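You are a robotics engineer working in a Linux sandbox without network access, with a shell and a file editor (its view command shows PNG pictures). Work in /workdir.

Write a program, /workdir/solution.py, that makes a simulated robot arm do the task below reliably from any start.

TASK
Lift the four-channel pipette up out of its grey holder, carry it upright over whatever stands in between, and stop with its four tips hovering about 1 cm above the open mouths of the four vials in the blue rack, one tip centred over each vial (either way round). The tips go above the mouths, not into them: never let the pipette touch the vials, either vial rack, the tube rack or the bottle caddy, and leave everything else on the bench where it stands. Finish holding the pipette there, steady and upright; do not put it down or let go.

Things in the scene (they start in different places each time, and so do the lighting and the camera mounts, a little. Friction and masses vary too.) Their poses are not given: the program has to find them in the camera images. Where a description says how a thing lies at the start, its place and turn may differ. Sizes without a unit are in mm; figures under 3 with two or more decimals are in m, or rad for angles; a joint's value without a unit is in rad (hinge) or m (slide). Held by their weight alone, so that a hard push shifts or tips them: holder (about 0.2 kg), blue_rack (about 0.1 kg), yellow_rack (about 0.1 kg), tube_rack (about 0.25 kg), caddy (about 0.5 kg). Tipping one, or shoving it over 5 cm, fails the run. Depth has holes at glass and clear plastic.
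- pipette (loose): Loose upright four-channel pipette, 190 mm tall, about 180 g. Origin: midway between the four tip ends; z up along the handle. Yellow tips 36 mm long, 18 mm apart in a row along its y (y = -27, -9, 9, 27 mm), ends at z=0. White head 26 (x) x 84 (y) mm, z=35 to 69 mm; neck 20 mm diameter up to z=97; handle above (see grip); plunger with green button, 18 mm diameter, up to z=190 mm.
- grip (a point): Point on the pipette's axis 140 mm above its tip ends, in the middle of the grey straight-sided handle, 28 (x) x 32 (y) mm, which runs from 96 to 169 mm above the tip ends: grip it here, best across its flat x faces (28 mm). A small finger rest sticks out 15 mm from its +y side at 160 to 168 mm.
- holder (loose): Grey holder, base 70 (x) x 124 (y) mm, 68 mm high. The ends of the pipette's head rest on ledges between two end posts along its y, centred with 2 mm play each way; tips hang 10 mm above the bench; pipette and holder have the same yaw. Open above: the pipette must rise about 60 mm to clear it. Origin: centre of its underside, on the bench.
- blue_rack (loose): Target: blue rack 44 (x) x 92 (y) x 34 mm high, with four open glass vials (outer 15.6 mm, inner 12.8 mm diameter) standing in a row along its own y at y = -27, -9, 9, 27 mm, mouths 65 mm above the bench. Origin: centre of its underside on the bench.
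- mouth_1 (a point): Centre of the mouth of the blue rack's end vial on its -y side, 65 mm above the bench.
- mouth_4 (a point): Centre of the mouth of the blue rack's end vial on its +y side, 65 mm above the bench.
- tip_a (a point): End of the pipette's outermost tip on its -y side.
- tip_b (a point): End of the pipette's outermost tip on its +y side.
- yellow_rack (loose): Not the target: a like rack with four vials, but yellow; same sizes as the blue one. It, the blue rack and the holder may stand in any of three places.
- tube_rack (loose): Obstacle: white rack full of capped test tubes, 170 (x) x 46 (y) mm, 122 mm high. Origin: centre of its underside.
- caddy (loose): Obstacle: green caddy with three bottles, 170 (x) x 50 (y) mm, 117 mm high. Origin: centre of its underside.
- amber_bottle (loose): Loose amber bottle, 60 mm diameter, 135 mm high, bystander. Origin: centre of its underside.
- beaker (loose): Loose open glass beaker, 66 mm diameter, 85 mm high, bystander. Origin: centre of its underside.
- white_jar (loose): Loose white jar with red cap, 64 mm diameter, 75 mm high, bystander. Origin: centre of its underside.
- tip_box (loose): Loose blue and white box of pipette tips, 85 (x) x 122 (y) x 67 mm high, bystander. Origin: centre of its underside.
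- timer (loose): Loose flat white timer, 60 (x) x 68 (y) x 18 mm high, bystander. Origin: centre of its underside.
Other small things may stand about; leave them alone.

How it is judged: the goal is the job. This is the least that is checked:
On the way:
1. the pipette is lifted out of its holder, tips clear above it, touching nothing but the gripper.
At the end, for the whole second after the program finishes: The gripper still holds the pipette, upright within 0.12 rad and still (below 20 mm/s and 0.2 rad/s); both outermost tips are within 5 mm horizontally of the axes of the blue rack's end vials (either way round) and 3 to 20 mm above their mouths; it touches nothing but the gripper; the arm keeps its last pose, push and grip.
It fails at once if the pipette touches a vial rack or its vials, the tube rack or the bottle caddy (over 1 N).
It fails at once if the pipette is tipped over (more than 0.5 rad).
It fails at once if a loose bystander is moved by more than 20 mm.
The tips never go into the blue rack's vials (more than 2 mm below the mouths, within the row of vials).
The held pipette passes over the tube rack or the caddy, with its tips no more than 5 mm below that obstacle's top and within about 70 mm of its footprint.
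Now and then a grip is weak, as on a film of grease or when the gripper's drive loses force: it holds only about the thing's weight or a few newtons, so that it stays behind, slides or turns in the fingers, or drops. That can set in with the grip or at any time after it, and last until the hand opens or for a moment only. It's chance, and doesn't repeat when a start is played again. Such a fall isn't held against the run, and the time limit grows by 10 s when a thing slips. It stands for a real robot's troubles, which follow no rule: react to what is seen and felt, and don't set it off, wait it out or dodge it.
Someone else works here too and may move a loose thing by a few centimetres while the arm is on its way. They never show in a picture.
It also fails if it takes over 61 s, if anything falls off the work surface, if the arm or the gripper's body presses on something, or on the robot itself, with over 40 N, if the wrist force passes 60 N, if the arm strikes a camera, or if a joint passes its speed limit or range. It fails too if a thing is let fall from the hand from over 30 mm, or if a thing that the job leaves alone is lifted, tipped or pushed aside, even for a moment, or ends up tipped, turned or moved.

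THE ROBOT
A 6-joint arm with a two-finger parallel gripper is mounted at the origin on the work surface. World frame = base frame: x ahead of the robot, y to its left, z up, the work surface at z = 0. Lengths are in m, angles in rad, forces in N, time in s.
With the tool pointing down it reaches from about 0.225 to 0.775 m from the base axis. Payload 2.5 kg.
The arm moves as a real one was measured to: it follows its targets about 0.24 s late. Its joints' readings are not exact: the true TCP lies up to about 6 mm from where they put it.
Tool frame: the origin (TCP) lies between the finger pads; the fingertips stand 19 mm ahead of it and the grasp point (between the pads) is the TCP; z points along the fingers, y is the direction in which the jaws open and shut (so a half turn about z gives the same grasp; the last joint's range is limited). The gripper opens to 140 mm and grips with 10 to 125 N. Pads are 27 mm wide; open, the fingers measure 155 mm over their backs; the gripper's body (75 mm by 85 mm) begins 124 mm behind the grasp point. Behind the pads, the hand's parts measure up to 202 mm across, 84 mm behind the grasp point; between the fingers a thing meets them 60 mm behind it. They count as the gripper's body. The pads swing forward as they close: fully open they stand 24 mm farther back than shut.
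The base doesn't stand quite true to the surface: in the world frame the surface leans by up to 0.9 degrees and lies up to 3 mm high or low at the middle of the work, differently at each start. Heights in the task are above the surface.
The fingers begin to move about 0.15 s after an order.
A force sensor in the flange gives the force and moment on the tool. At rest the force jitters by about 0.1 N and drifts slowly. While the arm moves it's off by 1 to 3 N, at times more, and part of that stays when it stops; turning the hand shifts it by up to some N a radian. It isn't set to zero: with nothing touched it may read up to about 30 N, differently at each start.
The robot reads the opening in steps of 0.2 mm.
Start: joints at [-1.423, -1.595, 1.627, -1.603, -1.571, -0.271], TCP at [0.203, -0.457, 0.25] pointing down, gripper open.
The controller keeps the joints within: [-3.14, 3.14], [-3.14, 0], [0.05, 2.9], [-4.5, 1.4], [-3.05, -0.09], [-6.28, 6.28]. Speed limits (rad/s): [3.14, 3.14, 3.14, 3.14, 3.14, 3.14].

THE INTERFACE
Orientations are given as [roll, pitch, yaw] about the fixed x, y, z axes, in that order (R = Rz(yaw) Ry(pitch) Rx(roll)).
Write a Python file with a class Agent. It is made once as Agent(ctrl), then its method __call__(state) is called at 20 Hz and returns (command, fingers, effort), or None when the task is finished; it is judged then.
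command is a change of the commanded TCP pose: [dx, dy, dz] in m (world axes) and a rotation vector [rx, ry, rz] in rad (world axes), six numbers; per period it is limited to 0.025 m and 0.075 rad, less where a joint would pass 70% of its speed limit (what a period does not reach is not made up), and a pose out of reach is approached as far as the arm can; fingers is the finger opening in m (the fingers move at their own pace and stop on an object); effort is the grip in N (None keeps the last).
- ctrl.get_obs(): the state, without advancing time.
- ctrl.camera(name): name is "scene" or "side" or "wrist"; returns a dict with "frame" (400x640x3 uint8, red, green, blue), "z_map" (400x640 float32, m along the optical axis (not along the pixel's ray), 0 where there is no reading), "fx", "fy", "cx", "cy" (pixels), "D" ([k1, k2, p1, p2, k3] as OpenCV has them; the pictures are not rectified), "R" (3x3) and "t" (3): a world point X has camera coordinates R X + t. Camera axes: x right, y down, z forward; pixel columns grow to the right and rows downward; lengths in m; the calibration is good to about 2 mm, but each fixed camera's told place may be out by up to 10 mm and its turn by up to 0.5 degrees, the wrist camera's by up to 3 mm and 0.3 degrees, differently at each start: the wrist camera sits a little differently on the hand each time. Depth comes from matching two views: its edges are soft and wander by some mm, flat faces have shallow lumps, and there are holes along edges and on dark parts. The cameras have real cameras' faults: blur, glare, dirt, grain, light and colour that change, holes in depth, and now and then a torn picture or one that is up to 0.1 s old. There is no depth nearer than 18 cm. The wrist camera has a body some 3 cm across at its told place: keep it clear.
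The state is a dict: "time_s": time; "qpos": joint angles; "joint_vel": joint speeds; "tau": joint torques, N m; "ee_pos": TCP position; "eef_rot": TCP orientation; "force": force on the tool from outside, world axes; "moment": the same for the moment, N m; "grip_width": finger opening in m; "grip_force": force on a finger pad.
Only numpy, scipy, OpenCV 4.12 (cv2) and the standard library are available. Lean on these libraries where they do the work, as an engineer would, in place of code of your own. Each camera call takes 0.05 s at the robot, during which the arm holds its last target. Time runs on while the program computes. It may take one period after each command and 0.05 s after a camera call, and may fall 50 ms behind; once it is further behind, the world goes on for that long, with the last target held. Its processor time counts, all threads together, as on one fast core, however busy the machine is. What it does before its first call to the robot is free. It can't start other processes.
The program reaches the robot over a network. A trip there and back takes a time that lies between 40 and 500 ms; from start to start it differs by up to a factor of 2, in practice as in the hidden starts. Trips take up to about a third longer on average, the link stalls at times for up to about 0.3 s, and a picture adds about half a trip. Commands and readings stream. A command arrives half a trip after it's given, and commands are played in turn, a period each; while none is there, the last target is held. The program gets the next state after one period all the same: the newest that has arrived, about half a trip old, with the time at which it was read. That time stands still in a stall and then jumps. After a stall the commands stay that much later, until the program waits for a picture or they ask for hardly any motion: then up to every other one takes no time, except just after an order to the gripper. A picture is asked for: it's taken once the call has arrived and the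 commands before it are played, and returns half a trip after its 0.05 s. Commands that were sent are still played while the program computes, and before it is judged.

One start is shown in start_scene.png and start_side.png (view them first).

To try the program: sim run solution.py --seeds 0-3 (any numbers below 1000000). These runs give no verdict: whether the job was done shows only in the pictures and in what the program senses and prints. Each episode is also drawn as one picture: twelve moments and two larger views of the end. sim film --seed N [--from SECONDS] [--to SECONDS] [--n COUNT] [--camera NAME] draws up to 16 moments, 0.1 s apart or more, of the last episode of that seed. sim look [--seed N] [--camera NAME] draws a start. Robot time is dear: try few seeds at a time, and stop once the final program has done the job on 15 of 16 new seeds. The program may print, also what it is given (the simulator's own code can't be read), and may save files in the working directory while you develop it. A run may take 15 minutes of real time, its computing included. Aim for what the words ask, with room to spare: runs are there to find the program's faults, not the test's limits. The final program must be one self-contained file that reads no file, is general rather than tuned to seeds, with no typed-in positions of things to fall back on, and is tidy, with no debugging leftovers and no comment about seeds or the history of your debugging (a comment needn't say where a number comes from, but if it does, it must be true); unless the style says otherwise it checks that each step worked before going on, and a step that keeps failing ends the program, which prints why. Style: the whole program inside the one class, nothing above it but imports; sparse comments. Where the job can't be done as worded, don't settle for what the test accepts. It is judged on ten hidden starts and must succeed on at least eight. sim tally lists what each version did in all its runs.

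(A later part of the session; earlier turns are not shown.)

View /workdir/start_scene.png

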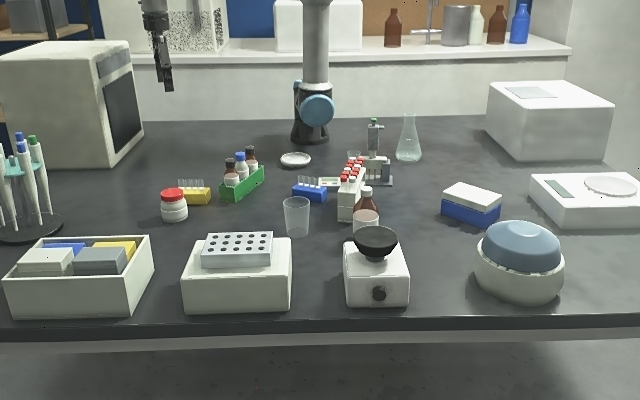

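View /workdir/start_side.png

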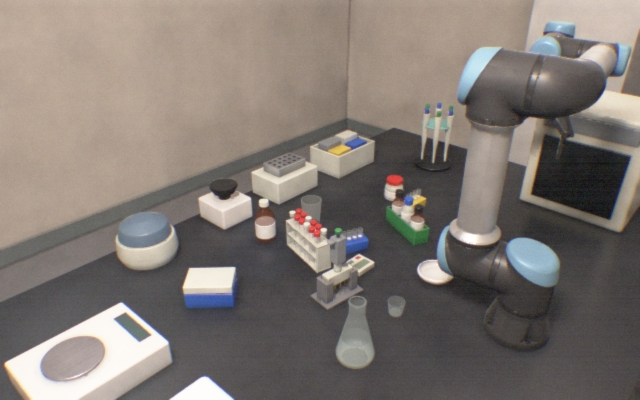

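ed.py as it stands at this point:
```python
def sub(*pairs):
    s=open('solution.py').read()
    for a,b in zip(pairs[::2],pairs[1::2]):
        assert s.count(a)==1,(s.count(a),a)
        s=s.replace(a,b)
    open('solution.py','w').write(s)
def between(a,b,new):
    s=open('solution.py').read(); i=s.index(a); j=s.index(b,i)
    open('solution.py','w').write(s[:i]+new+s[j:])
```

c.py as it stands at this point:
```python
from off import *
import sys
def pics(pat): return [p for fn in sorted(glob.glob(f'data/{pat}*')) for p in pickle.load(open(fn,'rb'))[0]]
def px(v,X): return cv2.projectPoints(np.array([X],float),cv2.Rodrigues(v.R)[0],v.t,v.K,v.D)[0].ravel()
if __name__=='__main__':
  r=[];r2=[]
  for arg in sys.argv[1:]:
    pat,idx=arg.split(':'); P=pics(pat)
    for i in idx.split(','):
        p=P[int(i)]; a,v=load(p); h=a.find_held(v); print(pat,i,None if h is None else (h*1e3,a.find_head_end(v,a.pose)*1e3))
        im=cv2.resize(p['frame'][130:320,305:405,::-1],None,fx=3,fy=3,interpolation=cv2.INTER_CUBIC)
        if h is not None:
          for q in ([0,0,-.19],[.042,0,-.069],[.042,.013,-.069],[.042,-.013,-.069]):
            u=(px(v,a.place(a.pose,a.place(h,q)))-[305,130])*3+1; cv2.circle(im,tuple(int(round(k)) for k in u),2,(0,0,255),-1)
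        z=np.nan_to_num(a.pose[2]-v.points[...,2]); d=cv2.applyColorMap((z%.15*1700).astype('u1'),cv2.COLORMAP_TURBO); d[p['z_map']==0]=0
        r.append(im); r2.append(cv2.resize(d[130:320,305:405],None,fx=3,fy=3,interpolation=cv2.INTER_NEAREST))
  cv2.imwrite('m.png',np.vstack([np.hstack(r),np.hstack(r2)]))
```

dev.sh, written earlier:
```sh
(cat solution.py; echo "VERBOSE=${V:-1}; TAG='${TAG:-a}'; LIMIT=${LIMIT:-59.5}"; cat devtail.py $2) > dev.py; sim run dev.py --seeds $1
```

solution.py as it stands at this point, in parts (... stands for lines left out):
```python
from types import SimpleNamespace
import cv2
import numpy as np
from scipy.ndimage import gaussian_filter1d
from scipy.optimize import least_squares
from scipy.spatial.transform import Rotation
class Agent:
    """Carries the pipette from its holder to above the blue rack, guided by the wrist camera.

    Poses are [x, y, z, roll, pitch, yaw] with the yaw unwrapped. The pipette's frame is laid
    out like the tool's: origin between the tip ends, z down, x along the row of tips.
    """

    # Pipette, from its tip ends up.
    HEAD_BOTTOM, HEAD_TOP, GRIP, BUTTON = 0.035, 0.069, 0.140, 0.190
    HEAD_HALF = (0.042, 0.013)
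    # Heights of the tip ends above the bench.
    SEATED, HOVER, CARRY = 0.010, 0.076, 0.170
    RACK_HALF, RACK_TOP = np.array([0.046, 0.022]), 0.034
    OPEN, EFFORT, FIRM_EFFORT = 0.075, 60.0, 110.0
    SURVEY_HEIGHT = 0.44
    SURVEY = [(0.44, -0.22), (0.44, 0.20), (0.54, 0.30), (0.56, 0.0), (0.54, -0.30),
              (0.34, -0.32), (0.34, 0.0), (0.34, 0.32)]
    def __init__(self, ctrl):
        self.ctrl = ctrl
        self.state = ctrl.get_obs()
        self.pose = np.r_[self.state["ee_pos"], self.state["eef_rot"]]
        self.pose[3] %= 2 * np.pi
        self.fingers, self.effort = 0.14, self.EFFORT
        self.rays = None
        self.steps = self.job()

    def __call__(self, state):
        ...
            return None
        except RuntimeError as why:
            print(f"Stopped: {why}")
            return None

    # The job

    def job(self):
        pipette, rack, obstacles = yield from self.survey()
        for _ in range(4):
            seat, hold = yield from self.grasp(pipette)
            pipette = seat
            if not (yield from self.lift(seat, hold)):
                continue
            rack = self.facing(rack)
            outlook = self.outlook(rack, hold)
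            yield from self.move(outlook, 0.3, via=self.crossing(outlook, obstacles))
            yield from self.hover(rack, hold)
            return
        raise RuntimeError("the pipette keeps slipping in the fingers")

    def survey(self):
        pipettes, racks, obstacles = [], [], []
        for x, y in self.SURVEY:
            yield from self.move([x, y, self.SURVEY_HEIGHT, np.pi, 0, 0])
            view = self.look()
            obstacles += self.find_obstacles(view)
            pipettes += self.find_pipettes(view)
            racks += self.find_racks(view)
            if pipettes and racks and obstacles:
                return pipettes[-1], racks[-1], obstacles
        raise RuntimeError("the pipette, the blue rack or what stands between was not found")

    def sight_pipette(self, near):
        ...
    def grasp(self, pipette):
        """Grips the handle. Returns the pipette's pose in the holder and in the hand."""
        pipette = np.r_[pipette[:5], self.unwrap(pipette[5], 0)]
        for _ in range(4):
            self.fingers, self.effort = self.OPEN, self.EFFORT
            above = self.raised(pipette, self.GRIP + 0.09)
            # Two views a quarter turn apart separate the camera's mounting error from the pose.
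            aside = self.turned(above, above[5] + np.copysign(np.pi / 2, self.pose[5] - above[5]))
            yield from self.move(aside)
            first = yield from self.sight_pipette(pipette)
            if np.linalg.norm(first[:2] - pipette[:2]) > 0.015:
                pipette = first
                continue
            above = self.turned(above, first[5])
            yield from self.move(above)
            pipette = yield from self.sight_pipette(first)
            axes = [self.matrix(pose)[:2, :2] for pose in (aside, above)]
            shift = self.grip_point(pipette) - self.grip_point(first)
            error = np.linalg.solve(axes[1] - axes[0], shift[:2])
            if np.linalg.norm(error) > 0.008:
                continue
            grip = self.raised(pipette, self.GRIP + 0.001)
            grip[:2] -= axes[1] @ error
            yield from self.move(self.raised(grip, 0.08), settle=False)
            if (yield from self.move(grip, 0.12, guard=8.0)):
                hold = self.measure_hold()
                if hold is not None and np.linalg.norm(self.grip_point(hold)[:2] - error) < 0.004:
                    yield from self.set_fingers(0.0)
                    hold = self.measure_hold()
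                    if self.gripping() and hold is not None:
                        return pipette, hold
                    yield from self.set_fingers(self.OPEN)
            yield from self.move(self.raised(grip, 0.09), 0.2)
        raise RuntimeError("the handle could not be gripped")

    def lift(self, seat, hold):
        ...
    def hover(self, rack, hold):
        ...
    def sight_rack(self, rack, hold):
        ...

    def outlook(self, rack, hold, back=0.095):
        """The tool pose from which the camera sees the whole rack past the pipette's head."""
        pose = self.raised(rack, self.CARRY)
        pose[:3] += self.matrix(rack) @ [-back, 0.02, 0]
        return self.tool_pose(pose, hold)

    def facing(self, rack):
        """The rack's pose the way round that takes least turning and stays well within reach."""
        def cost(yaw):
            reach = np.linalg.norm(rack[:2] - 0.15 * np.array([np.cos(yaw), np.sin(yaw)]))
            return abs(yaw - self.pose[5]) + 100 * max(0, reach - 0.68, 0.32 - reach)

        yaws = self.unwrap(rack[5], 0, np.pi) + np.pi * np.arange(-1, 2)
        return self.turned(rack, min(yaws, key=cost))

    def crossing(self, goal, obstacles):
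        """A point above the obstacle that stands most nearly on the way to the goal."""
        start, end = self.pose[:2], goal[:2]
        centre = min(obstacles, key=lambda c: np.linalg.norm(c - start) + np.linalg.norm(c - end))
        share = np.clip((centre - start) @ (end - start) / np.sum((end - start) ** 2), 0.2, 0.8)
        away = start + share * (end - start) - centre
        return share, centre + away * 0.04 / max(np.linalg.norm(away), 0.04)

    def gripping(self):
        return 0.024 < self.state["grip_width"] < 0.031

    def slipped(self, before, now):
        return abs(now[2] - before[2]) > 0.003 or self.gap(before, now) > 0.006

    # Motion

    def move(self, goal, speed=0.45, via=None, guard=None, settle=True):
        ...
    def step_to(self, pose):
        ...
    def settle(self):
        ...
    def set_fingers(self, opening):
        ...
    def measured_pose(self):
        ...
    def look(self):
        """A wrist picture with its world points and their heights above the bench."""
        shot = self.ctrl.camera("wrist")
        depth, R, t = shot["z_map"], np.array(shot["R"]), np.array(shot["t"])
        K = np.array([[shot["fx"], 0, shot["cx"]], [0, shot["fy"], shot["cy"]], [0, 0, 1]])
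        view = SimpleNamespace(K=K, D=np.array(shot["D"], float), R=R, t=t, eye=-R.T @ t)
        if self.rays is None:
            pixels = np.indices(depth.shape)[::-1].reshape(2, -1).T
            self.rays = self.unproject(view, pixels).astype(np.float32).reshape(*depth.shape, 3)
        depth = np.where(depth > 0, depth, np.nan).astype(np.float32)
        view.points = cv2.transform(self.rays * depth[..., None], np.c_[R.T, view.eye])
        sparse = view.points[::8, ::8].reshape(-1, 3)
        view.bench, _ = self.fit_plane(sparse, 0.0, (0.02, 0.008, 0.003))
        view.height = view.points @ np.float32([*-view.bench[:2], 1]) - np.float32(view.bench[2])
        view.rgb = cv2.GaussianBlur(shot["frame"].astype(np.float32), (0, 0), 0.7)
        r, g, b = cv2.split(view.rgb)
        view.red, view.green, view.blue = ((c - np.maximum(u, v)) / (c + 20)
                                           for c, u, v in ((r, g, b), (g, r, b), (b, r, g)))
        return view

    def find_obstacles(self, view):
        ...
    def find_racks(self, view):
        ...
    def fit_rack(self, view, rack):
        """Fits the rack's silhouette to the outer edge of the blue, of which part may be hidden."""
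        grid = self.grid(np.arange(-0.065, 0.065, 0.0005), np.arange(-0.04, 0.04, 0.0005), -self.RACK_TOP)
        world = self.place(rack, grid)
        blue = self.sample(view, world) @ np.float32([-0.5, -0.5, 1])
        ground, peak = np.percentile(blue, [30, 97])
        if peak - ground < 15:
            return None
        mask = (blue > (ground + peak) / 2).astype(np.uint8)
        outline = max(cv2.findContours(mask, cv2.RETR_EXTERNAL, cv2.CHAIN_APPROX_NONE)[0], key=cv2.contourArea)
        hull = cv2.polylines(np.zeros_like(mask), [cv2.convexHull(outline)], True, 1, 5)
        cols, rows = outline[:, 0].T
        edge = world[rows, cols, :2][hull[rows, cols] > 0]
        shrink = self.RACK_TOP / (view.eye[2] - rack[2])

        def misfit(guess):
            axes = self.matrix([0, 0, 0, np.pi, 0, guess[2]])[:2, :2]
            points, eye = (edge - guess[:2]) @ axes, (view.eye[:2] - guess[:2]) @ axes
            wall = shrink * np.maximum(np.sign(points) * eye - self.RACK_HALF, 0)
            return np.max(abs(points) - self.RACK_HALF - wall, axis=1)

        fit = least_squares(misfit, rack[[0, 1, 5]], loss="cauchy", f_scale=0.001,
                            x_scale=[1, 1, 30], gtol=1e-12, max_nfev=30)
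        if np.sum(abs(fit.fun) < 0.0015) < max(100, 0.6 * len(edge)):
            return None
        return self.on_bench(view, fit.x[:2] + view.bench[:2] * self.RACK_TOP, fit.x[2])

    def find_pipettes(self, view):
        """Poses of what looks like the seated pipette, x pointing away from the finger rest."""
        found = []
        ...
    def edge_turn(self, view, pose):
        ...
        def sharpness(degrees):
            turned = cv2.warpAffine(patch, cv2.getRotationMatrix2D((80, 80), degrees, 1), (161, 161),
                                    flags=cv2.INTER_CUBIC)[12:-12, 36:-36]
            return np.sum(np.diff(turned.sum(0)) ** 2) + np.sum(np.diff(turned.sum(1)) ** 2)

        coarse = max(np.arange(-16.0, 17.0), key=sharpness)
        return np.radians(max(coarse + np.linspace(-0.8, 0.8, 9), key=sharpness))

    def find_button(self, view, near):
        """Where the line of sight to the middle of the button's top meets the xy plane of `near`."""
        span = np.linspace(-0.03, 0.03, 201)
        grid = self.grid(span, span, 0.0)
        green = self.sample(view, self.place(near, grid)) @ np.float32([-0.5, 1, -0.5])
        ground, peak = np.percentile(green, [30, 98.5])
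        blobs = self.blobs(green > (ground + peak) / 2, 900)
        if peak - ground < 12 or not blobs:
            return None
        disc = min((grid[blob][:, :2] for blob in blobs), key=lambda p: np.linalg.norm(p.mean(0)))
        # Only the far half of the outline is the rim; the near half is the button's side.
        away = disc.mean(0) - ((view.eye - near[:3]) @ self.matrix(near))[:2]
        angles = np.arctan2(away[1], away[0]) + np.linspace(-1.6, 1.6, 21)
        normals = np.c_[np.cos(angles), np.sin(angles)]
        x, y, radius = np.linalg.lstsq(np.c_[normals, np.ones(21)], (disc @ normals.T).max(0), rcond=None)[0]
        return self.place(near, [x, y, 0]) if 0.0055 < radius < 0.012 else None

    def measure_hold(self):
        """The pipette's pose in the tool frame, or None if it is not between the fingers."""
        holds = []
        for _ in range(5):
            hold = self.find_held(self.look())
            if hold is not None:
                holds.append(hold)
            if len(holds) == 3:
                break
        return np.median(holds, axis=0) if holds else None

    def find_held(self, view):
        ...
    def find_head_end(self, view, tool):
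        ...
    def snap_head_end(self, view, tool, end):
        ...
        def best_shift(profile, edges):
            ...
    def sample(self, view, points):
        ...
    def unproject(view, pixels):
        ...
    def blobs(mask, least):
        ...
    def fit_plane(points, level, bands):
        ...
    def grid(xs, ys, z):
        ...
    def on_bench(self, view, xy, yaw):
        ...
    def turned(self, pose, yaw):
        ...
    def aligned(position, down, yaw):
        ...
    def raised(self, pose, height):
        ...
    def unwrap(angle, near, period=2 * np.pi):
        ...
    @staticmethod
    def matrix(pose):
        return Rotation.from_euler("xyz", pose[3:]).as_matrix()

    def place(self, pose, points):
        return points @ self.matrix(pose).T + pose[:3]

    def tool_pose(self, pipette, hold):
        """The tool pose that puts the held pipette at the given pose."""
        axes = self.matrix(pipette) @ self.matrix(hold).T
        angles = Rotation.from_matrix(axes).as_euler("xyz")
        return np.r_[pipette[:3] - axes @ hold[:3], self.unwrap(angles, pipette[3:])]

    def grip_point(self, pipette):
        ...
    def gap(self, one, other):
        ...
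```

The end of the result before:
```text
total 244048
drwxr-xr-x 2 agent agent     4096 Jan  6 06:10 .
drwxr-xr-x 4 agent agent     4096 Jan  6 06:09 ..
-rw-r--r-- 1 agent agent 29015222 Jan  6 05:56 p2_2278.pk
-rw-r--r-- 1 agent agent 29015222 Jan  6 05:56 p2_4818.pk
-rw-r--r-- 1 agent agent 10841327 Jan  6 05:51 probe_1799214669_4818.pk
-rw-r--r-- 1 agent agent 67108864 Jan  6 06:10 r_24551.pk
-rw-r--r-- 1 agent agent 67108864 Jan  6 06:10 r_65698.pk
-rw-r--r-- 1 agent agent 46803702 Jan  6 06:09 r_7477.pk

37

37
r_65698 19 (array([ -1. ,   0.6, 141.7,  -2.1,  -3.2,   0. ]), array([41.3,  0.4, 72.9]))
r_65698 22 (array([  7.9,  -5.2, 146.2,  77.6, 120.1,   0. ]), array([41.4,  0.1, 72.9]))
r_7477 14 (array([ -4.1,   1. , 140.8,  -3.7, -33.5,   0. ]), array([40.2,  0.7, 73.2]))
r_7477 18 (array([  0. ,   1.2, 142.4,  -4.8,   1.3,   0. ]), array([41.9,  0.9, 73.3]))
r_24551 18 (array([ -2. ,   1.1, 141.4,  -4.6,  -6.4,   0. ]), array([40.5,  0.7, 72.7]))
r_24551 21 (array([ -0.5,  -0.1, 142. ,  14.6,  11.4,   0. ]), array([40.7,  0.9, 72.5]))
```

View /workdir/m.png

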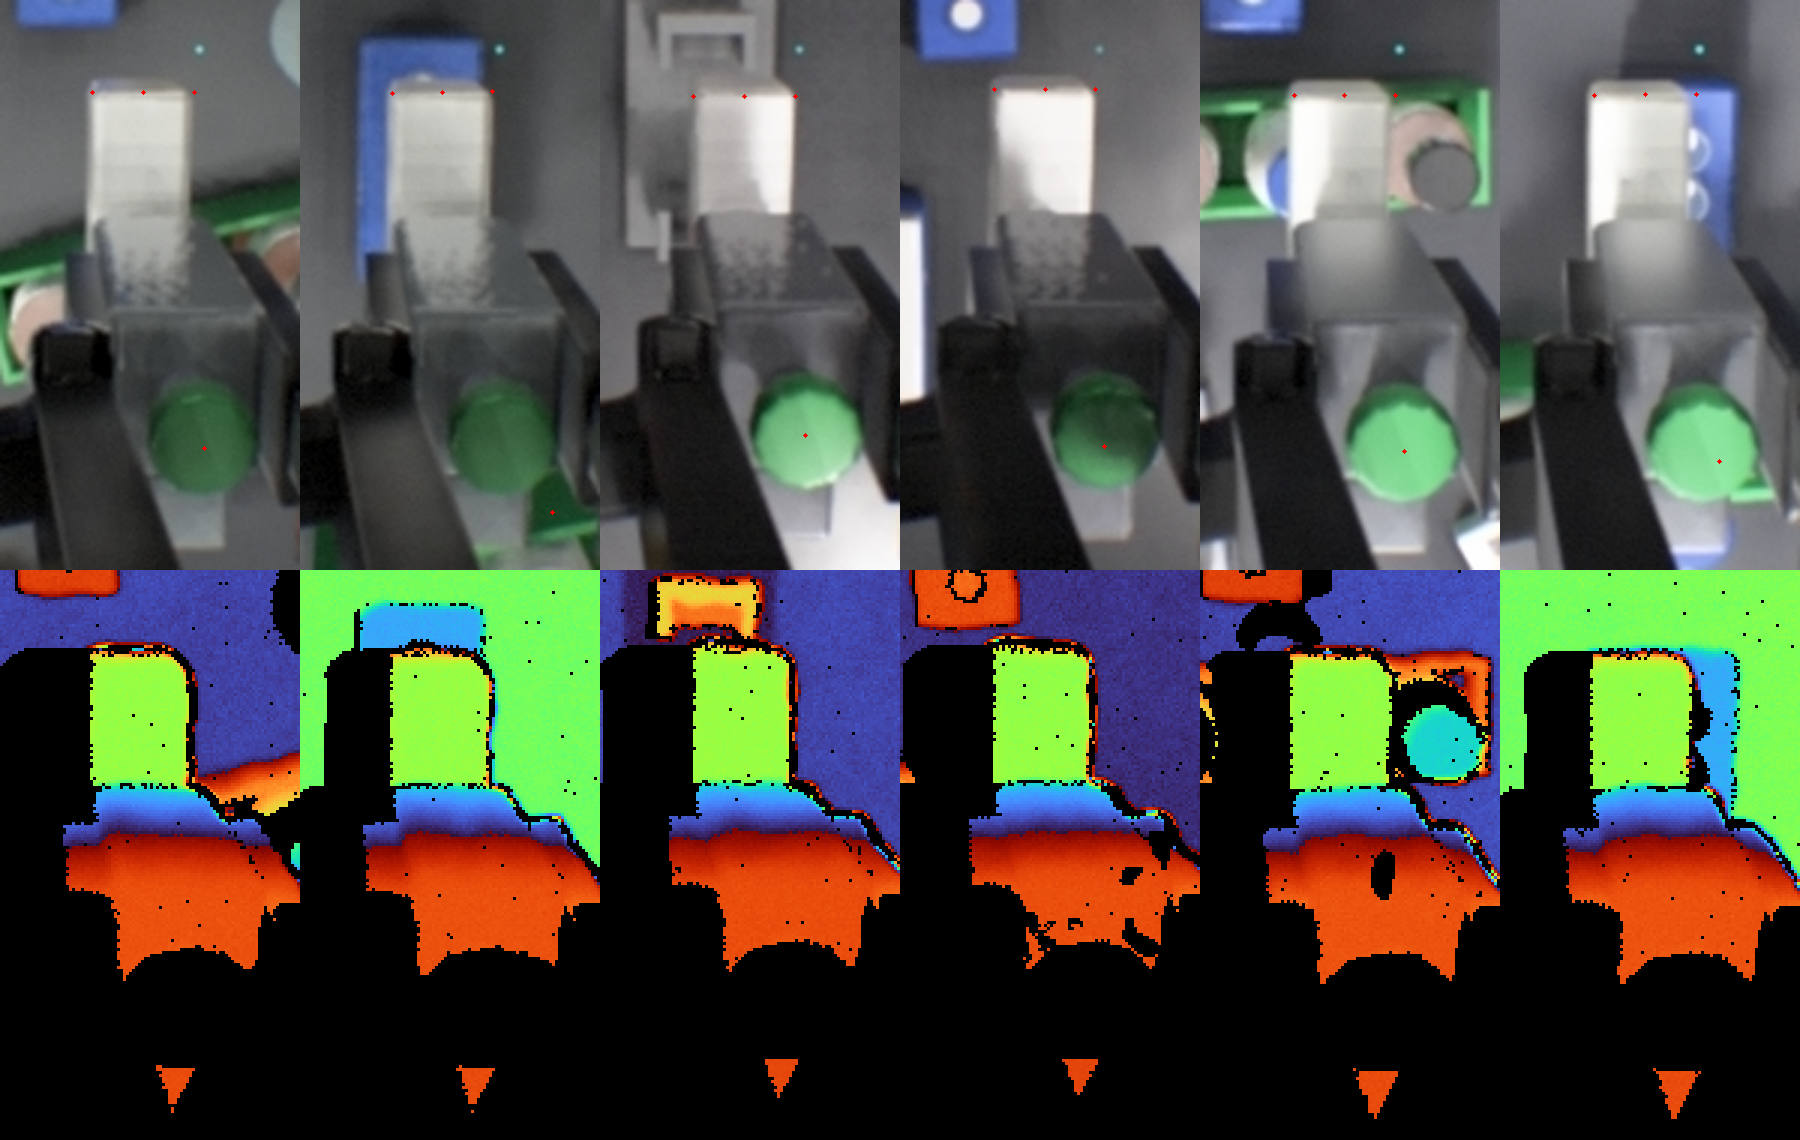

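```bash
cd /workdir; python3 - <<'E'
from ed import *
between('    def find_button','    def measure_hold','''    def find_button(self, view, near):
        """Where the line of sight to the middle of the button meets the xy plane of `near`."""
        step = 0.0003
        grid = self.grid(step * np.arange(-110, 111), step * np.arange(-70, 71), 0.0)
        r, g, b = cv2.split(self.sample(view, self.place(near, grid)))
        green = (g - (r + b) / 2) / (abs(g) + 20)
        ground, peak = np.percentile(green, [30, 96])
        if peak - ground < 0.06:
            return None
        green = np.clip((green - ground) / (peak - ground), 0, 1).astype(np.float32)
        # Seen at a slant, the button's side draws its outline out into an oval.
        eye = (view.eye - near[:3]) @ self.matrix(near)
        slant = self.BUTTON_HALF[1] * eye[:2] / eye[2]
        span = step * np.arange(-44, 45)
        cells = self.grid(span, span, 0.0)[..., :2]
        inside = self.BUTTON_HALF[0] - np.min(
            [np.linalg.norm(cells - k * slant, axis=2) for k in (-1, 0, 1)], axis=0)
        template = inside * np.exp(-(inside / 0.002) ** 2)
        template = np.float32(template / template[inside > 0].sum())
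        _, score, _, (col, row) = cv2.minMaxLoc(cv2.matchTemplate(green, template, cv2.TM_CCORR))
        return self.place(near, grid[row + 44, col + 44]) if score > 0.35 else None

''')
sub("0.035, 0.069, 0.140, 0.190","0.035, 0.069, 0.140, 0.187","    HEAD_HALF = (0.042, 0.013)\n","    HEAD_HALF, BUTTON_HALF = (0.042, 0.013), (0.009, 0.003)\n",
"return np.max(abs(points) - self.RACK_HALF - wall, axis=1)","return np.max(abs(points) - self.RACK_HALF - wall, axis=1) - guess[3]",
'''        fit = least_squares(misfit, rack[[0, 1, 5]], loss="cauchy", f_scale=0.001,
                            x_scale=[1, 1, 30], gtol=1e-12, max_nfev=30)
        if np.sum(abs(fit.fun) < 0.0015) < max(100, 0.6 * len(edge)):
''','''        # The fourth unknown takes up the blur, which swells or shrinks the outline.
        fit = least_squares(misfit, [*rack[[0, 1, 5]], 0], loss="cauchy", f_scale=0.001,
                            x_scale=[1, 1, 30, 1], gtol=1e-12, max_nfev=30)
        self.dbg=(fit.x[3]*1e3,len(edge),np.mean(abs(fit.fun)<.0015),mask)
        if np.sum(abs(fit.fun) < 0.0015) < max(100, 0.6 * len(edge)) or abs(fit.x[3]) > 0.003:
''')
E
cat > d.py <<'E'
from c import *
M=[]
for pat in sys.argv[1:]:
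    print(pat); R=None; last=None
    for i,p in enumerate(pics(pat)):
        if p['name']!='wrist': continue
        a,v=load(p); h=a.find_held(v)
        new=last is None or np.linalg.norm(a.pose-last)>.003; last=a.pose
        if h is None: continue
        rs=a.find_racks(v); f=None
        if rs: R=f=a.fit_rack(v,rs[0])
        elif R is not None: f=a.fit_rack(v,R)
        if f is not None and new: M.append(a.dbg[3]*255)
        print(i,'*' if new else ' ',h[:5]*1e3,'' if f is None else (f[[0,1,5]]*1e3,np.array(a.dbg[:3])))
while len(M)%10: M.append(M[0]*0)
cv2.imwrite('m.png',np.vstack([np.hstack(M[i:i+10]) for i in range(0,len(M),10)]))
E
python3 d.py r_65698 r_7477 r_24551 p2_2278 p2_4818
```

View /workdir/m.png

```text
r_65698
4 * [ -1.2   1.  141.4  -3.8  -7.4] 
5   [ -1.    0.9 141.5  -3.6  -4. ] 
6   [ -1.1   1.  141.5  -3.9  -4.5] 
7   [ -1.    0.2 141.8   0.6  -3.9] 
8   [ -1.    0.4 141.8  -0.7  -4.2] 
9   [ -0.9   0.3 141.7  -0.1  -3.6] 
10 * [ -1.4   0.4 141.7  -0.8  -6.6] 
11   [ -1.3   0.3 141.7  -0.3  -5.9] 
12   [ -1.4   0.4 141.5  -0.8  -8.6] 
13 * [ -0.4   0.8 142.   -2.6  -0.6] 
14   [ -0.5   0.8 141.7  -2.6  -3.1] 
15   [ -0.3   0.7 141.8  -2.2  -0.2] 
16 * [ -1.2   0.6 141.5  -1.7  -7.4] (array([ 679.9,   -5.1, 1195.9]), array([ -0.7, 509. ,   1. ]))
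17   [ -1.    0.6 141.8  -1.7  -4.2] (array([ 679.8,   -5.1, 1196.6]), array([ -0.8, 510. ,   1. ]))
18   [ -1.3   0.5 141.6  -1.3  -7.7] (array([ 679.8,   -5.1, 1197.9]), array([ -0.7, 510. ,   1. ]))
19   [ -1.3   0.5 141.5  -1.4  -7.5] (array([ 679.9,   -5.2, 1197.9]), array([ -0.7, 512. ,   1. ]))
20 * [ -0.7   0.2 141.6   0.3  -2.4] (array([ 680.9,   -4.5, 1192.8]), array([ -0.6, 305. ,   0.9]))
21   [ -0.9  -0.1 141.8   3.5  -3.6] (array([ 680.9,   -4.4, 1192.6]), array([ -0.6, 303. ,   0.9]))
22   [ -0.9  -0.1 141.8   3.8  -3.4] (array([ 680.9,   -4.5, 1192.8]), array([ -0.6, 303. ,   0.9]))
23   [ -1.    0.1 141.4   0.8  -5.9] (array([ 680.9,   -4.5, 1192.9]), array([ -0.6, 304. ,   0.9]))
24 * [ -1.1   0.3 141.7  -0.4  -6.3] (array([ 679.8,   -5.2, 1198.6]), array([ -0.7, 511. ,   1. ]))
25   [ -1.3   0.4 141.7  -0.9  -7.5] (array([ 679.9,   -5.1, 1196.2]), array([ -0.7, 510. ,   1. ]))
26   [ -1.2   0.6 141.6  -1.7  -7.4] (array([ 679.8,   -5.2, 1198. ]), array([ -0.7, 511. ,   1. ]))
27   [ -1.3   0.5 141.5  -1.6  -7.8] (array([ 679.8,   -5.1, 1195.4]), array([ -0.7, 510. ,   1. ]))
28 * [ -1.    0.  141.6   1.3  -4.3] (array([ 680.8,   -4.6, 1195.8]), array([ -0.6, 305. ,   0.9]))
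29   [ -0.9   0.1 141.6   0.8  -3.3] (array([ 680.8,   -4.6, 1195.9]), array([ -0.6, 304. ,   0.9]))
30   [ -0.8   0.1 141.6   0.9  -3. ] (array([ 680.8,   -4.7, 1197. ]), array([ -0.5, 304. ,   0.9]))
31   [ -0.9  -0.  141.8   3.1  -3.7] (array([ 680.8,   -4.7, 1196.8]), array([ -0.5, 305. ,   0.9]))
32 * [ -1.1   0.4 141.5  -0.7  -6.5] (array([ 679.9,   -5.1, 1192.7]), array([ -0.7, 512. ,   1. ]))
33   [ -1.1   0.4 141.5  -0.8  -6.6] (array([ 679.9,   -5. , 1194.9]), array([ -0.7, 512. ,   1. ]))
34   [ -1.3   0.3 141.5  -0.4  -7.5] (array([ 679.9,   -5.1, 1195.7]), array([ -0.7, 510. ,   1. ]))
35   [ -1.2   0.6 141.6  -1.6  -7.3] (array([ 679.9,   -5.1, 1194.5]), array([ -0.7, 511. ,   1. ]))
36 * [ -0.9   0.1 141.5   1.   -3.8] (array([ 680.8,   -4.6, 1192.2]), array([ -0.6, 304. ,   0.9]))
r_7477
3 * [ -3.5   0.6 141.1  -0.8 -24.2] 
4   [ -3.6   0.6 141.1  -1.  -25.2] 
5   [ -1.3   0.8 141.7  -1.2 -11.2] 
6   [ -3.5   0.5 141.4   2.8 -24.3] 
7   [ -3.4   0.6 141.3   2.2 -24. ] 
8   [ -1.4   0.6 141.9   2.7 -11.8] 
9 * [ -2.2   0.4 141.8   3.5 -16.7] 
10   [ -2.2   0.7 141.7   2.3 -16.8] 
11   [ -2.2   0.7 141.7   2.3 -16.9] 
12 * [ -3.8   0.4 141.1   3.1 -28. ] 
13   [ -3.8   0.7 141.1   1.7 -28. ] 
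14   [ -3.7   0.5 141.1   2.8 -27.3] 
15 * [ -0.7   0.8 142.   -1.7  -9.6] (array([ 517.7,  254.5, 1042.5]), array([ -0.7, 508. ,   1. ]))
16   [ -1.1   0.9 141.9  -2.1 -11.7] (array([ 517.7,  254.4, 1042.6]), array([ -0.7, 507. ,   1. ]))
17   [ -0.9   0.9 142.   -1.9 -10.6] (array([ 517.7,  254.5, 1043.4]), array([ -0.7, 507. ,   1. ]))
18   [ -0.8   1.1 141.9  -3.   -9.8] (array([ 517.7,  254.5, 1041.6]), array([ -0.7, 508. ,   1. ]))
19 * [ -1.3   0.4 141.6   2.  -13. ] (array([ 517.6,  255.2, 1048.5]), array([ -0.5, 309. ,   0.9]))
20   [ -1.5   0.6 141.7   1.1 -14.1] (array([ 517.6,  255.2, 1048.9]), array([ -0.5, 309. ,   0.9]))
21   [ -1.2   0.5 141.8   1.9 -12.6] (array([ 517.6,  255.3, 1048.6]), array([ -0.5, 309. ,   0.9]))
22   [ -1.4   0.5 141.7   1.8 -13.6] (array([ 517.6,  255.2, 1047.5]), array([ -0.6, 308. ,   0.9]))
23   [ -1.1   0.6 142.    1.4 -10. ] (array([ 517.6,  255.3, 1049.1]), array([ -0.5, 308. ,   0.9]))
r_24551
3 * [ -2.5   1.3 141.   -2.4  -9.6] 
4   [ -2.1   1.2 141.3  -1.8  -5.1] 
5   [ -2.1   1.2 141.2  -1.8  -5.2] 
6   [ -2.2   0.9 141.4  -3.2  -6.1] 
7   [ -2.4   0.9 141.2  -3.5  -8.9] 
8   [ -2.    0.9 141.4  -3.4  -4.8] 
9 * [ -2.7   0.8 141.4  -3.1  -8.8] 
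10   [ -2.9   0.9 141.1  -3.4 -11.7] 
11   [ -2.6   0.7 141.3  -2.5  -8.6] 
12 * [ -2.4   0.5 141.3  -1.6  -7.4] 
13   [ -2.4   0.6 141.1  -1.8  -9. ] 
14   [ -2.5   0.7 141.2  -2.1  -7.9] 
15 * [ -1.8   0.9 141.5  -3.4  -3.8] (array([ 451.7, -323.2, 1189.7]), array([ -0.5, 505. ,   1. ]))
16   [ -1.9   0.9 141.3  -3.4  -6.1] (array([ 451.7, -323.3, 1189.3]), array([ -0.5, 504. ,   1. ]))
17   [ -1.9   0.6 141.3  -2.1  -6. ] (array([ 451.7, -323.4, 1189.6]), array([ -0.4, 506. ,   1. ]))
18   [ -1.8   1.  141.6  -3.8  -3.4] (array([ 451.7, -323.2, 1188.6]), array([ -0.6, 503. ,   1. ]))
19 * [ -1.5   1.  141.5  -2.1  -1.8] 
20   [ -1.4   1.2 141.5  -3.5  -1.2] 
21   [ -1.4   1.1 141.5  -2.7  -1.3] 
22   [ -1.7   1.1 141.4  -2.9  -2.7] 
23 * [ -1.5   0.9 141.4  -3.2  -3.3] (array([ 439.4, -303. , 1170. ]), array([ -0.8, 508. ,   1. ]))
24 * [ -1.4   0.4 141.5  -0.8  -3.1] (array([ 439.5, -302.9, 1169.1]), array([ -1., 508.,   1.]))
25   [ -1.5   0.5 141.5  -1.4  -3.4] (array([ 439.5, -302.8, 1170.8]), array([ -0.9, 508. ,   1. ]))
26   [ -1.4   0.6 141.6  -1.5  -0.9] (array([ 439.6, -302.8, 1170.5]), array([ -1.1, 507. ,   1. ]))
27   [ -1.5   0.6 141.4  -1.6  -3.4] (array([ 439.5, -302.8, 1174.6]), array([ -0.9, 509. ,   1. ]))
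28 * [ -1.9   0.4 141.2  -1.   -6.2] (array([ 438.4, -301. , 1185.1]), array([ -0.2, 284. ,   0.9]))
29   [ -2.1   0.5 141.4  -1.2  -7. ] (array([ 438.4, -301. , 1185. ]), array([ -0.3, 284. ,   0.9]))
30   [ -2.    0.5 141.4  -1.2  -6.7] (array([ 438.4, -301.1, 1185. ]), array([ -0.3, 285. ,   0.9]))
31   [ -2.    0.5 141.2  -1.2  -6.8] (array([ 438.4, -301. , 1185.3]), array([ -0.2, 285. ,   0.9]))
32 * [ -1.3   0.6 141.5  -1.7  -2.6] (array([ 439.5, -303. , 1170.8]), array([ -1.1, 506. ,   1. ]))
33   [ -1.5   0.5 141.4  -0.9  -3.7] (array([ 439.5, -302.9, 1173.9]), array([ -1.1, 505. ,   0.9]))
34   [ -1.6   0.4 141.3  -0.7  -3.9] (array([ 439.5, -303. , 1169.6]), array([ -1.1, 506. ,   1. ]))
35   [ -1.5   0.4 141.4  -0.6  -3.6] (array([ 439.5, -302.9, 1172.5]), array([ -1.1, 506. ,   1. ]))
36 * [ -2.2   0.5 141.1  -1.1  -7.7] (array([ 438.4, -301.2, 1179.6]), array([ -0.4, 285. ,   0.9]))
p2_2278
8 * [ -6.4  -2.2 142.6  21.3  -7.5] 
9   [ -6.6  -0.9 142.8  12.7  -8.8] 
10 * [ -6.6   0.1 142.7   5.7 -11.1] 
11 * [ -8.7  -0.6 142.   10.3 -23.2] 
12 * [ -7.1  -0.7 142.5   9.5 -13.8] (array([ 542.8,  -18. , 1049.3]), array([ -0.6, 481. ,   0.9]))
13 * [ -8.3  -0.5 142.1   8.1 -22.6] (array([ 543.1,  -15.7, 1059.3]), array([ -0. , 285. ,   0.9]))
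p2_4818
8 * [ -1.   -2.2 142.5   2.6   6.7] 
9   [ -0.9  -2.1 142.8   2.    5.4] 
10 * [ -2.8  -2.4 142.2   2.8  -5.8] 
11 * [ -3.1  -2.7 142.    6.3  -9.5] 
12 * [ -3.1  -2.5 142.    3.3  -9.6] (array([ 413.1, -362.5, 1475. ]), array([ -0.5, 490. ,   0.9]))
13 * [ -3.2  -2.3 142.    3.8 -10.2] (array([ 414.2, -363.5, 1482.4]), array([ -0.6, 290. ,   0.9]))
```

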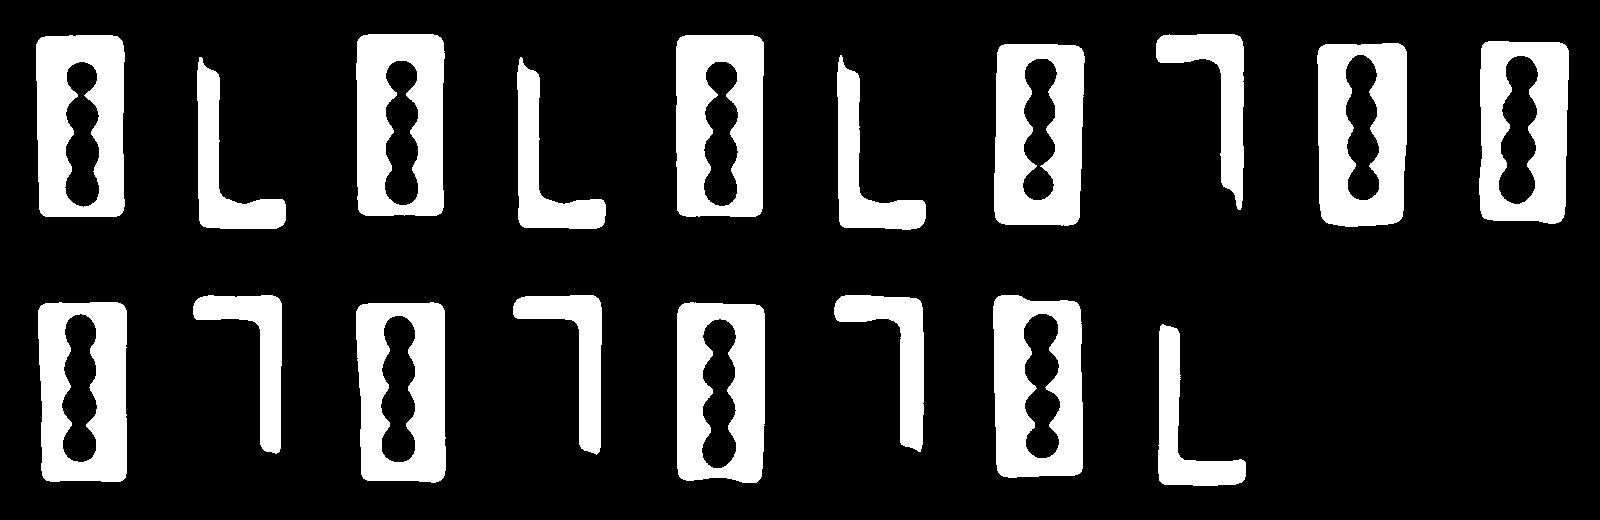

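```bash
cd /workdir; python3 - <<'E'
from ed import *
sub("        self.dbg=(fit.x[3]*1e3,len(edge),np.mean(abs(fit.fun)<.0015),mask)\n","",
"        self.rays = None\n","        self.hold = None  # the pipette's pose in the tool frame\n        self.view = self.rays = None\n",
"(b, r, g)))\n        return view","(b, r, g)))\n        self.view = view\n        return view",
"Returns the pipette's pose in the holder and in the hand.","Returns the pipette's pose in the holder.",
'''                    hold = self.measure_hold()
                    if self.gripping() and hold is not None:
                        return pipette, hold
''','''                    self.hold = self.measure_hold()
                    if self.gripping() and self.hold is not None:
                        return pipette
''',
'''            if len(holds) == 3:
                break
        return np.median(holds, axis=0) if holds else None
''','''            if len(holds) > 1 and self.gap(*holds[-2:]) < 0.0015:
                return np.mean(holds[-2:], axis=0)
        return hold
''')
between('    def job','    def survey','''    def job(self):
        seat, self.rack, self.obstacles = yield from self.survey()
        for _ in range(4):
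            seat = yield from self.grasp(seat)
            if (yield from self.lift()) and (yield from self.deliver()):
                print("Done: the tips hover over the blue rack's vials.")
                return
            yield from self.put_back(seat)
        raise RuntimeError("the pipette keeps slipping in the fingers")

''')
between('    def lift','    def facing','''    def lift(self):
        """Tries the grip within the holder, then lifts clear. Returns False if it slips."""
        seated = self.pose.copy()
        for rise, speed in ((0.012, 0.05), (self.CARRY - self.SEATED, 0.15)):
            yield from self.move(self.raised(seated, rise), speed)
            if self.has_slipped():
                return False
        return True

    def deliver(self):
        """Brings the tips over the vials. Returns False if the pipette needs a fresh grip."""
        self.rack = self.facing(self.rack)
        yield from self.move(self.outlook(), 0.3, via=self.crossing(self.outlook()))
        for _ in range(5):
            if self.has_slipped() and not (yield from self.holds_again()):
                return False
            yield from self.sight_rack()
            if (yield from self.lower()):
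                return True
            if self.hold is None:
                return False
            yield from self.move(self.over(self.rack, self.CARRY), 0.15, settle=False)
            yield from self.move(self.outlook(), 0.2)
        raise RuntimeError("the tips would not stay over the vials")

    def sight_rack(self):
        """Measures the rack from straight above, following it if it has been moved."""
        for _ in range(5):
            fits = [self.fit_rack(self.view, seen) for seen in self.find_racks(self.view)]
            fits = [fit for fit in fits if fit is not None]
            if fits:
                seen = min(fits, key=lambda fit: np.linalg.norm(fit[:2] - self.rack[:2]))
                self.rack = self.turned(seen, self.unwrap(seen[5], self.rack[5], np.pi))
                if self.gap(self.outlook(), self.pose) < 0.015:
                    return
            yield from self.move(self.outlook() if fits else self.outlook(back=0.145), 0.2)
            self.look()
        raise RuntimeError("the blue rack could not be measured from above")

    def lower(self):
        """Descends in two checked stages. Returns False if the rack or the pipette has shifted."""
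        yield from self.move(self.over(self.rack, self.CARRY), 0.2, settle=False)
        for height, speed in ((self.HOVER + 0.035, 0.12), (self.HOVER, 0.08)):
            if not (yield from self.move(self.over(self.rack, height), speed, guard=8.0)):
                return False
            if self.has_slipped():
                return False
            seen = self.fit_rack(self.view, self.rack)
            if seen is None or self.gap(seen, self.rack) > 0.0035:
                return False
            self.rack = (self.rack + seen) / 2
        return True

    def has_slipped(self):
        """Looks at the pipette in the fingers and brings `hold` up to date."""
        before, now = self.hold, self.measure_hold()
        if now is not None and abs(now[2] - before[2]) < 0.002 and self.gap(before, now) < 0.005:
            self.hold = (before + 2 * now) / 3
            return False
        print("The pipette has slipped." if now is not None else "The pipette has left the fingers.")
        self.hold, self.effort = now, self.FIRM_EFFORT
        return True

    def holds_again(self):
        if self.hold is None:
            return False
        for _ in range(16):
            yield np.zeros(6)
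        return not self.has_slipped() and self.gripping()

    def put_back(self, seat):
        """Stands the pipette in its holder, if it is still held, and lets go."""
        if self.hold is not None:
            if np.linalg.norm(self.pose[:2] - seat[:2]) > 0.04:
                yield from self.move(self.over(seat, self.CARRY), 0.3)
            yield from self.move(self.over(seat, 0.0), 0.1, guard=6.0)
        yield from self.set_fingers(self.OPEN)
        yield from self.move(self.raised(self.pose, 0.09), 0.2)

    def over(self, place, height):
        """The tool pose that holds the tips the given height above a place."""
        return self.tool_pose(self.raised(place, height))

    def outlook(self, back=0.095):
        """The tool pose from which the camera sees the whole rack past the pipette's head."""
        return self.tool_pose(np.r_[self.place(self.rack, [-back, 0.02, -self.CARRY]), self.rack[3:]])

''')
between('    def slipped','    # Motion','')
sub("def crossing(self, goal, obstacles)","def crossing(self, goal)","min(obstacles, key","min(self.obstacles, key",
"def tool_pose(self, pipette, hold)","def tool_pose(self, pipette)","self.matrix(pipette) @ self.matrix(hold).T","self.matrix(pipette) @ self.matrix(self.hold).T","axes @ hold[:3]","axes @ self.hold[:3]",
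"self.view = self.rays = None","self.rack = self.obstacles = self.view = self.rays = None")
E
rm data/r_*; sh dev.sh 6-11
```

```text
seed 6: ran (26.11 s, 0.06 s of it while the program computed)
  peaks (forces smoothed over 0.04 s; joint_speed as a share of its limit): {'wrist_N': 4.59, 'joint_speed': 0.42}
  printed:
    2.0 #0 find_pipettes [  505.2  -343.2    20.2  3132.8    -5.6 -1709.5]
    4.4 #1 find_pipettes []
    7.2 #2 find_pipettes [  504.5  -343.2    19.2  3132.8    -5.7 -1706.5]
    9.7 #3 find_pipettes [  505.5  -341.8    19.2  3135.9    -5.1 -1672.5]
    11.8 #5 measure_hold [ -1.5   4.4 142.4 -18.9  -2.5   0. ]
    12.5 #7 measure_hold [ -1.5   2.8 142.4  -9.3  -2.4   0. ]
    13.7 #9 measure_hold [ -0.7   3.4 142.5 -11.5   3.    0. ]
    16.0 #11 measure_hold [ -2.3   1.9 142.   -5.4  -8.3   0. ]
    20.5 #13 measure_hold [ -2.1   1.  142.2  -0.   -5.6   0. ]
    20.5 #13 fit_rack [ 592.2  320.7    9.8 3145.1    2.3 1384.7]
    22.8 #15 measure_hold [ -2.8   1.2 142.3  -1.1  -9.4   0. ]
    22.8 #15 fit_rack [ 592.3  322.5   10.2 3145.1    1.1 1373.2]
    24.2 #17 measure_hold [ -2.1   1.4 142.4  -2.3  -5.6   0. ]
    24.2 #17 fit_rack [ 592.7  321.6   10.1 3145.     0.8 1392.4]
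    Done: the tips hover over the blue rack's vials.
    id 21609 grip force [58.4 58.5 58.8]
seed 7: ran (27.52 s, 0.15 s of it while the program computed)
  peaks (forces smoothed over 0.04 s; joint_speed as a share of its limit): {'wrist_N': 3.68, 'joint_speed': 0.42}
  printed:
    2.0 #0 find_pipettes [  498.1  -345.3    12.3  3145.1     6.4 -2247.6]
    4.4 #1 find_pipettes []
    7.3 #2 find_pipettes [  498.3  -344.2    11.2  3143.2     7.3 -2244.4]
    9.9 #3 find_pipettes [  500.4  -344.5    11.2  3145.9    12.3 -2242. ]
    11.9 #5 measure_hold [ -1.   -0.2 142.4  -0.4   2.7   0. ]
    12.8 #7 measure_hold [ -1.3  -0.8 142.2   1.    1.1   0. ]
    14.0 #9 measure_hold [ -3.2  -0.8 141.7   0.6  -9.9   0. ]
    16.4 #11 measure_hold [ -2.7  -0.9 141.7   1.1  -7.2   0. ]
    20.3 #13 measure_hold [ -3.   -2.1 141.7   7.  -10.6   0. ]
    20.3 #13 fit_rack [ 695.4   40.9    8.  3124.1   -5.4 1966. ]
    21.8 #14 fit_rack [ 694.1   40.7    8.  3125.7   -5.4 1967.6]
    24.1 #16 measure_hold [ -1.5  -0.9 142.2  -0.2  -3.7   0. ]
    24.1 #16 fit_rack [  694.4    39.6     7.7  3156.5     4.7 -1186.1]
    25.5 #18 measure_hold [ -2.3  -0.9 142.1  -0.4  -8.4   0. ]
    25.5 #18 fit_rack [  693.5    40.5     7.6  3156.7     4.5 -1175.4]
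    Done: the tips hover over the blue rack's vials.
    id 14554 grip force [59.2 59.3 59.7]
seed 8: ran (24.76 s)
  peaks (forces smoothed over 0.04 s; joint_speed as a share of its limit): {'wrist_N': 3.44, 'joint_speed': 0.42}
  printed:
    2.0 #0 find_pipettes []
    4.5 #1 find_pipettes [  500.7   378.8    11.9  3142.1    -6.5 -1372.5]
    6.4 #2 find_pipettes [  501.1   380.2    13.2  3143.5    -4.5 -1369.8]
    8.9 #3 find_pipettes [  503.    382.6    13.2  3142.4    -0.9 -1361.2]
    11.0 #5 measure_hold [ -1.3   0.4 141.8  -3.6   4.8   0. ]
    11.8 #7 measure_hold [ -1.5   0.3 141.7  -4.7   1.9   0. ]
    13.0 #9 measure_hold [ -3.4   0.3 141.1  -4.9  -9.4   0. ]
    15.3 #11 measure_hold [ -2.5   1.  141.3  -8.5  -4.1   0. ]
    19.0 #13 measure_hold [ -2.4   0.2 141.4  -4.4  -3.6   0. ]
    19.0 #13 fit_rack [ 523.5 -181.3    3.9 3142.4    6.7 1432.2]
    21.4 #15 measure_hold [ -2.4   0.7 141.6  -6.9  -3.3   0. ]
    21.4 #15 fit_rack [  522.9  -180.8     3.5  3139.8    -7.7 -1704.6]
    22.8 #17 measure_hold [ -2.6   0.7 141.5  -6.9  -4.9   0. ]
    22.8 #17 fit_rack [  523.   -180.9     3.5  3139.8    -7.5 -1706. ]
    Done: the tips hover over the blue rack's vials.
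    id 3021 grip force [59.  59.  59.7]
seed 9: ran (27.07 s)
  peaks (forces smoothed over 0.04 s; joint_speed as a share of its limit): {'wrist_N': 3.64, 'joint_speed': 0.42}
  printed:
    2.0 #0 find_pipettes [  506.5  -234.4    15.3  3133.8   -12.8 -1293.6]
    4.4 #1 find_pipettes []
    6.8 #2 find_pipettes [  506.8  -233.9    15.1  3134.6   -12.3 -1299.2]
    9.4 #3 find_pipettes [  504.5  -232.8    15.   3130.9   -14.1 -1291.8]
    11.4 #5 measure_hold [ -0.3   1.4 142.2   1.8   6.    0. ]
    12.2 #8 measure_hold [  0.2   1.3 142.3   3.2   9.3   0. ]
    13.5 #10 measure_hold [ -2.1   1.7 141.5   0.4  -5.2   0. ]
    15.8 #12 measure_hold [ -1.5   2.3 141.6  -2.8  -2.    0. ]
    19.9 #14 measure_hold [ -1.4   1.1 141.7   2.1  -4.7   0. ]
    19.9 #14 fit_rack [ 690.1   67.4    1.9 3147.3    6.5 2087.9]
    21.4 #15 fit_rack [ 690.8   67.5    1.9 3147.8    5.3 2086.1]
    23.7 #17 measure_hold [ -1.    2.2 141.9  -3.7  -1.6   0. ]
    23.7 #17 fit_rack [ 691.    68.4    2.2 3147.4    5.2 2087.1]
    25.1 #19 measure_hold [ -1.    2.3 142.1  -4.   -0.7   0. ]
    25.1 #19 fit_rack [ 690.7   68.7    2.2 3147.5    4.9 2088.7]
    Done: the tips hover over the blue rack's vials.
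    id 24471 grip force [58.8 58.9 59.2]
seed 10: ran (22.54 s, 0.15 s of it while the program computed)
  peaks (forces smoothed over 0.04 s; joint_speed as a share of its limit): {'wrist_N': 3.17, 'joint_speed': 0.42}
  printed:
    2.1 #0 find_pipettes [  567.8  -187.8    10.7  3134.3    -0.1 -1553.8]
    3.8 #1 find_pipettes [  567.7  -188.     11.3  3135.5     0.5 -1554.2]
    6.3 #2 find_pipettes [  573.3  -187.3    11.2  3138.7    -1.7 -1554.3]
    8.4 #4 measure_hold [ -1.9  -1.3 142.   -2.5   8.5   0. ]
    9.2 #6 measure_hold [ -2.4  -1.4 141.8  -0.4   3.6   0. ]
    10.3 #8 measure_hold [ -4.4  -0.9 141.2  -3.3  -7.4   0. ]
    12.6 #10 measure_hold [ -6.5  -1.1 140.8  -2.6 -19.1   0. ]
    16.8 #12 measure_hold [ -4.8  -2.4 141.1   4.5  -8.8   0. ]
    16.8 #12 fit_rack [ 511.8   63.7    3.4 3140.6   -3.  1995. ]
    19.2 #14 measure_hold [ -4.8  -1.9 141.2   1.6 -10.9   0. ]
    19.2 #14 fit_rack [  510.4    63.8     2.9  3141.6     2.4 -1136.9]
    20.6 #16 measure_hold [ -4.1  -1.9 141.6   1.9  -5.5   0. ]
    20.6 #16 fit_rack [  510.3    63.7     2.9  3141.6     2.2 -1148.8]
    Done: the tips hover over the blue rack's vials.
    id 20304 grip force [58.9 58.9 59.3]
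seed 11: ran (27.04 s, 0.11 s of it while the program computed)
  peaks (forces smoothed over 0.04 s; joint_speed as a share of its limit): {'wrist_N': 3.76, 'joint_speed': 0.46}
  printed:
    2.0 #0 find_pipettes []
    4.4 #1 find_pipettes []
    5.8 #2 find_pipettes [  356.9   378.7     5.8  3156.7    -7.  -1804.4]
    7.7 #3 find_pipettes [  355.8   383.9     6.7  3155.1    -4.6 -1800.9]
    10.3 #4 find_pipettes [  358.5   388.6     6.7  3152.3     0.7 -1793.7]
    12.3 #6 measure_hold [ -4.3   1.6 141.8  -0.8  -6.1   0. ]
    13.2 #8 measure_hold [ -4.5   1.6 141.7  -2.4  -7.2   0. ]
    14.4 #10 measure_hold [ -4.7   1.6 141.7  -2.4  -8.2   0. ]
    16.8 #12 measure_hold [ -4.4   1.5 141.6  -1.8  -7.4   0. ]
    21.2 #14 measure_hold [ -4.2   2.4 141.7  -6.8  -8.1   0. ]
    21.2 #14 fit_rack [ 479.1 -375.7    2.1 3132.2    7.2 1145. ]
    23.6 #16 measure_hold [ -3.6   1.6 142.1  -2.4  -3.7   0. ]
    23.6 #16 fit_rack [  478.4  -377.7     1.6  3150.4    -8.  -2000.1]
    25.0 #18 measure_hold [ -4.2   1.6 142.   -2.3  -6.9   0. ]
    25.0 #18 fit_rack [  478.5  -375.7     1.5  3150.3    -7.8 -1995.7]
    Done: the tips hover over the blue rack's vials.
    id 39452 grip force [58.9 59.  59.5]
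seed 6 drawn, picture: /workdir/pics/film_13_6.png
seed 7 drawn, picture: /workdir/pics/film_13_7.png
seed 8 drawn, picture: /workdir/pics/film_13_8.png
seed 9 drawn, picture: /workdir/pics/film_13_9.png
seed 10 drawn, picture: /workdir/pics/film_13_10.png
seed 11 drawn, picture: /workdir/pics/film_13_11.png
6 run
```

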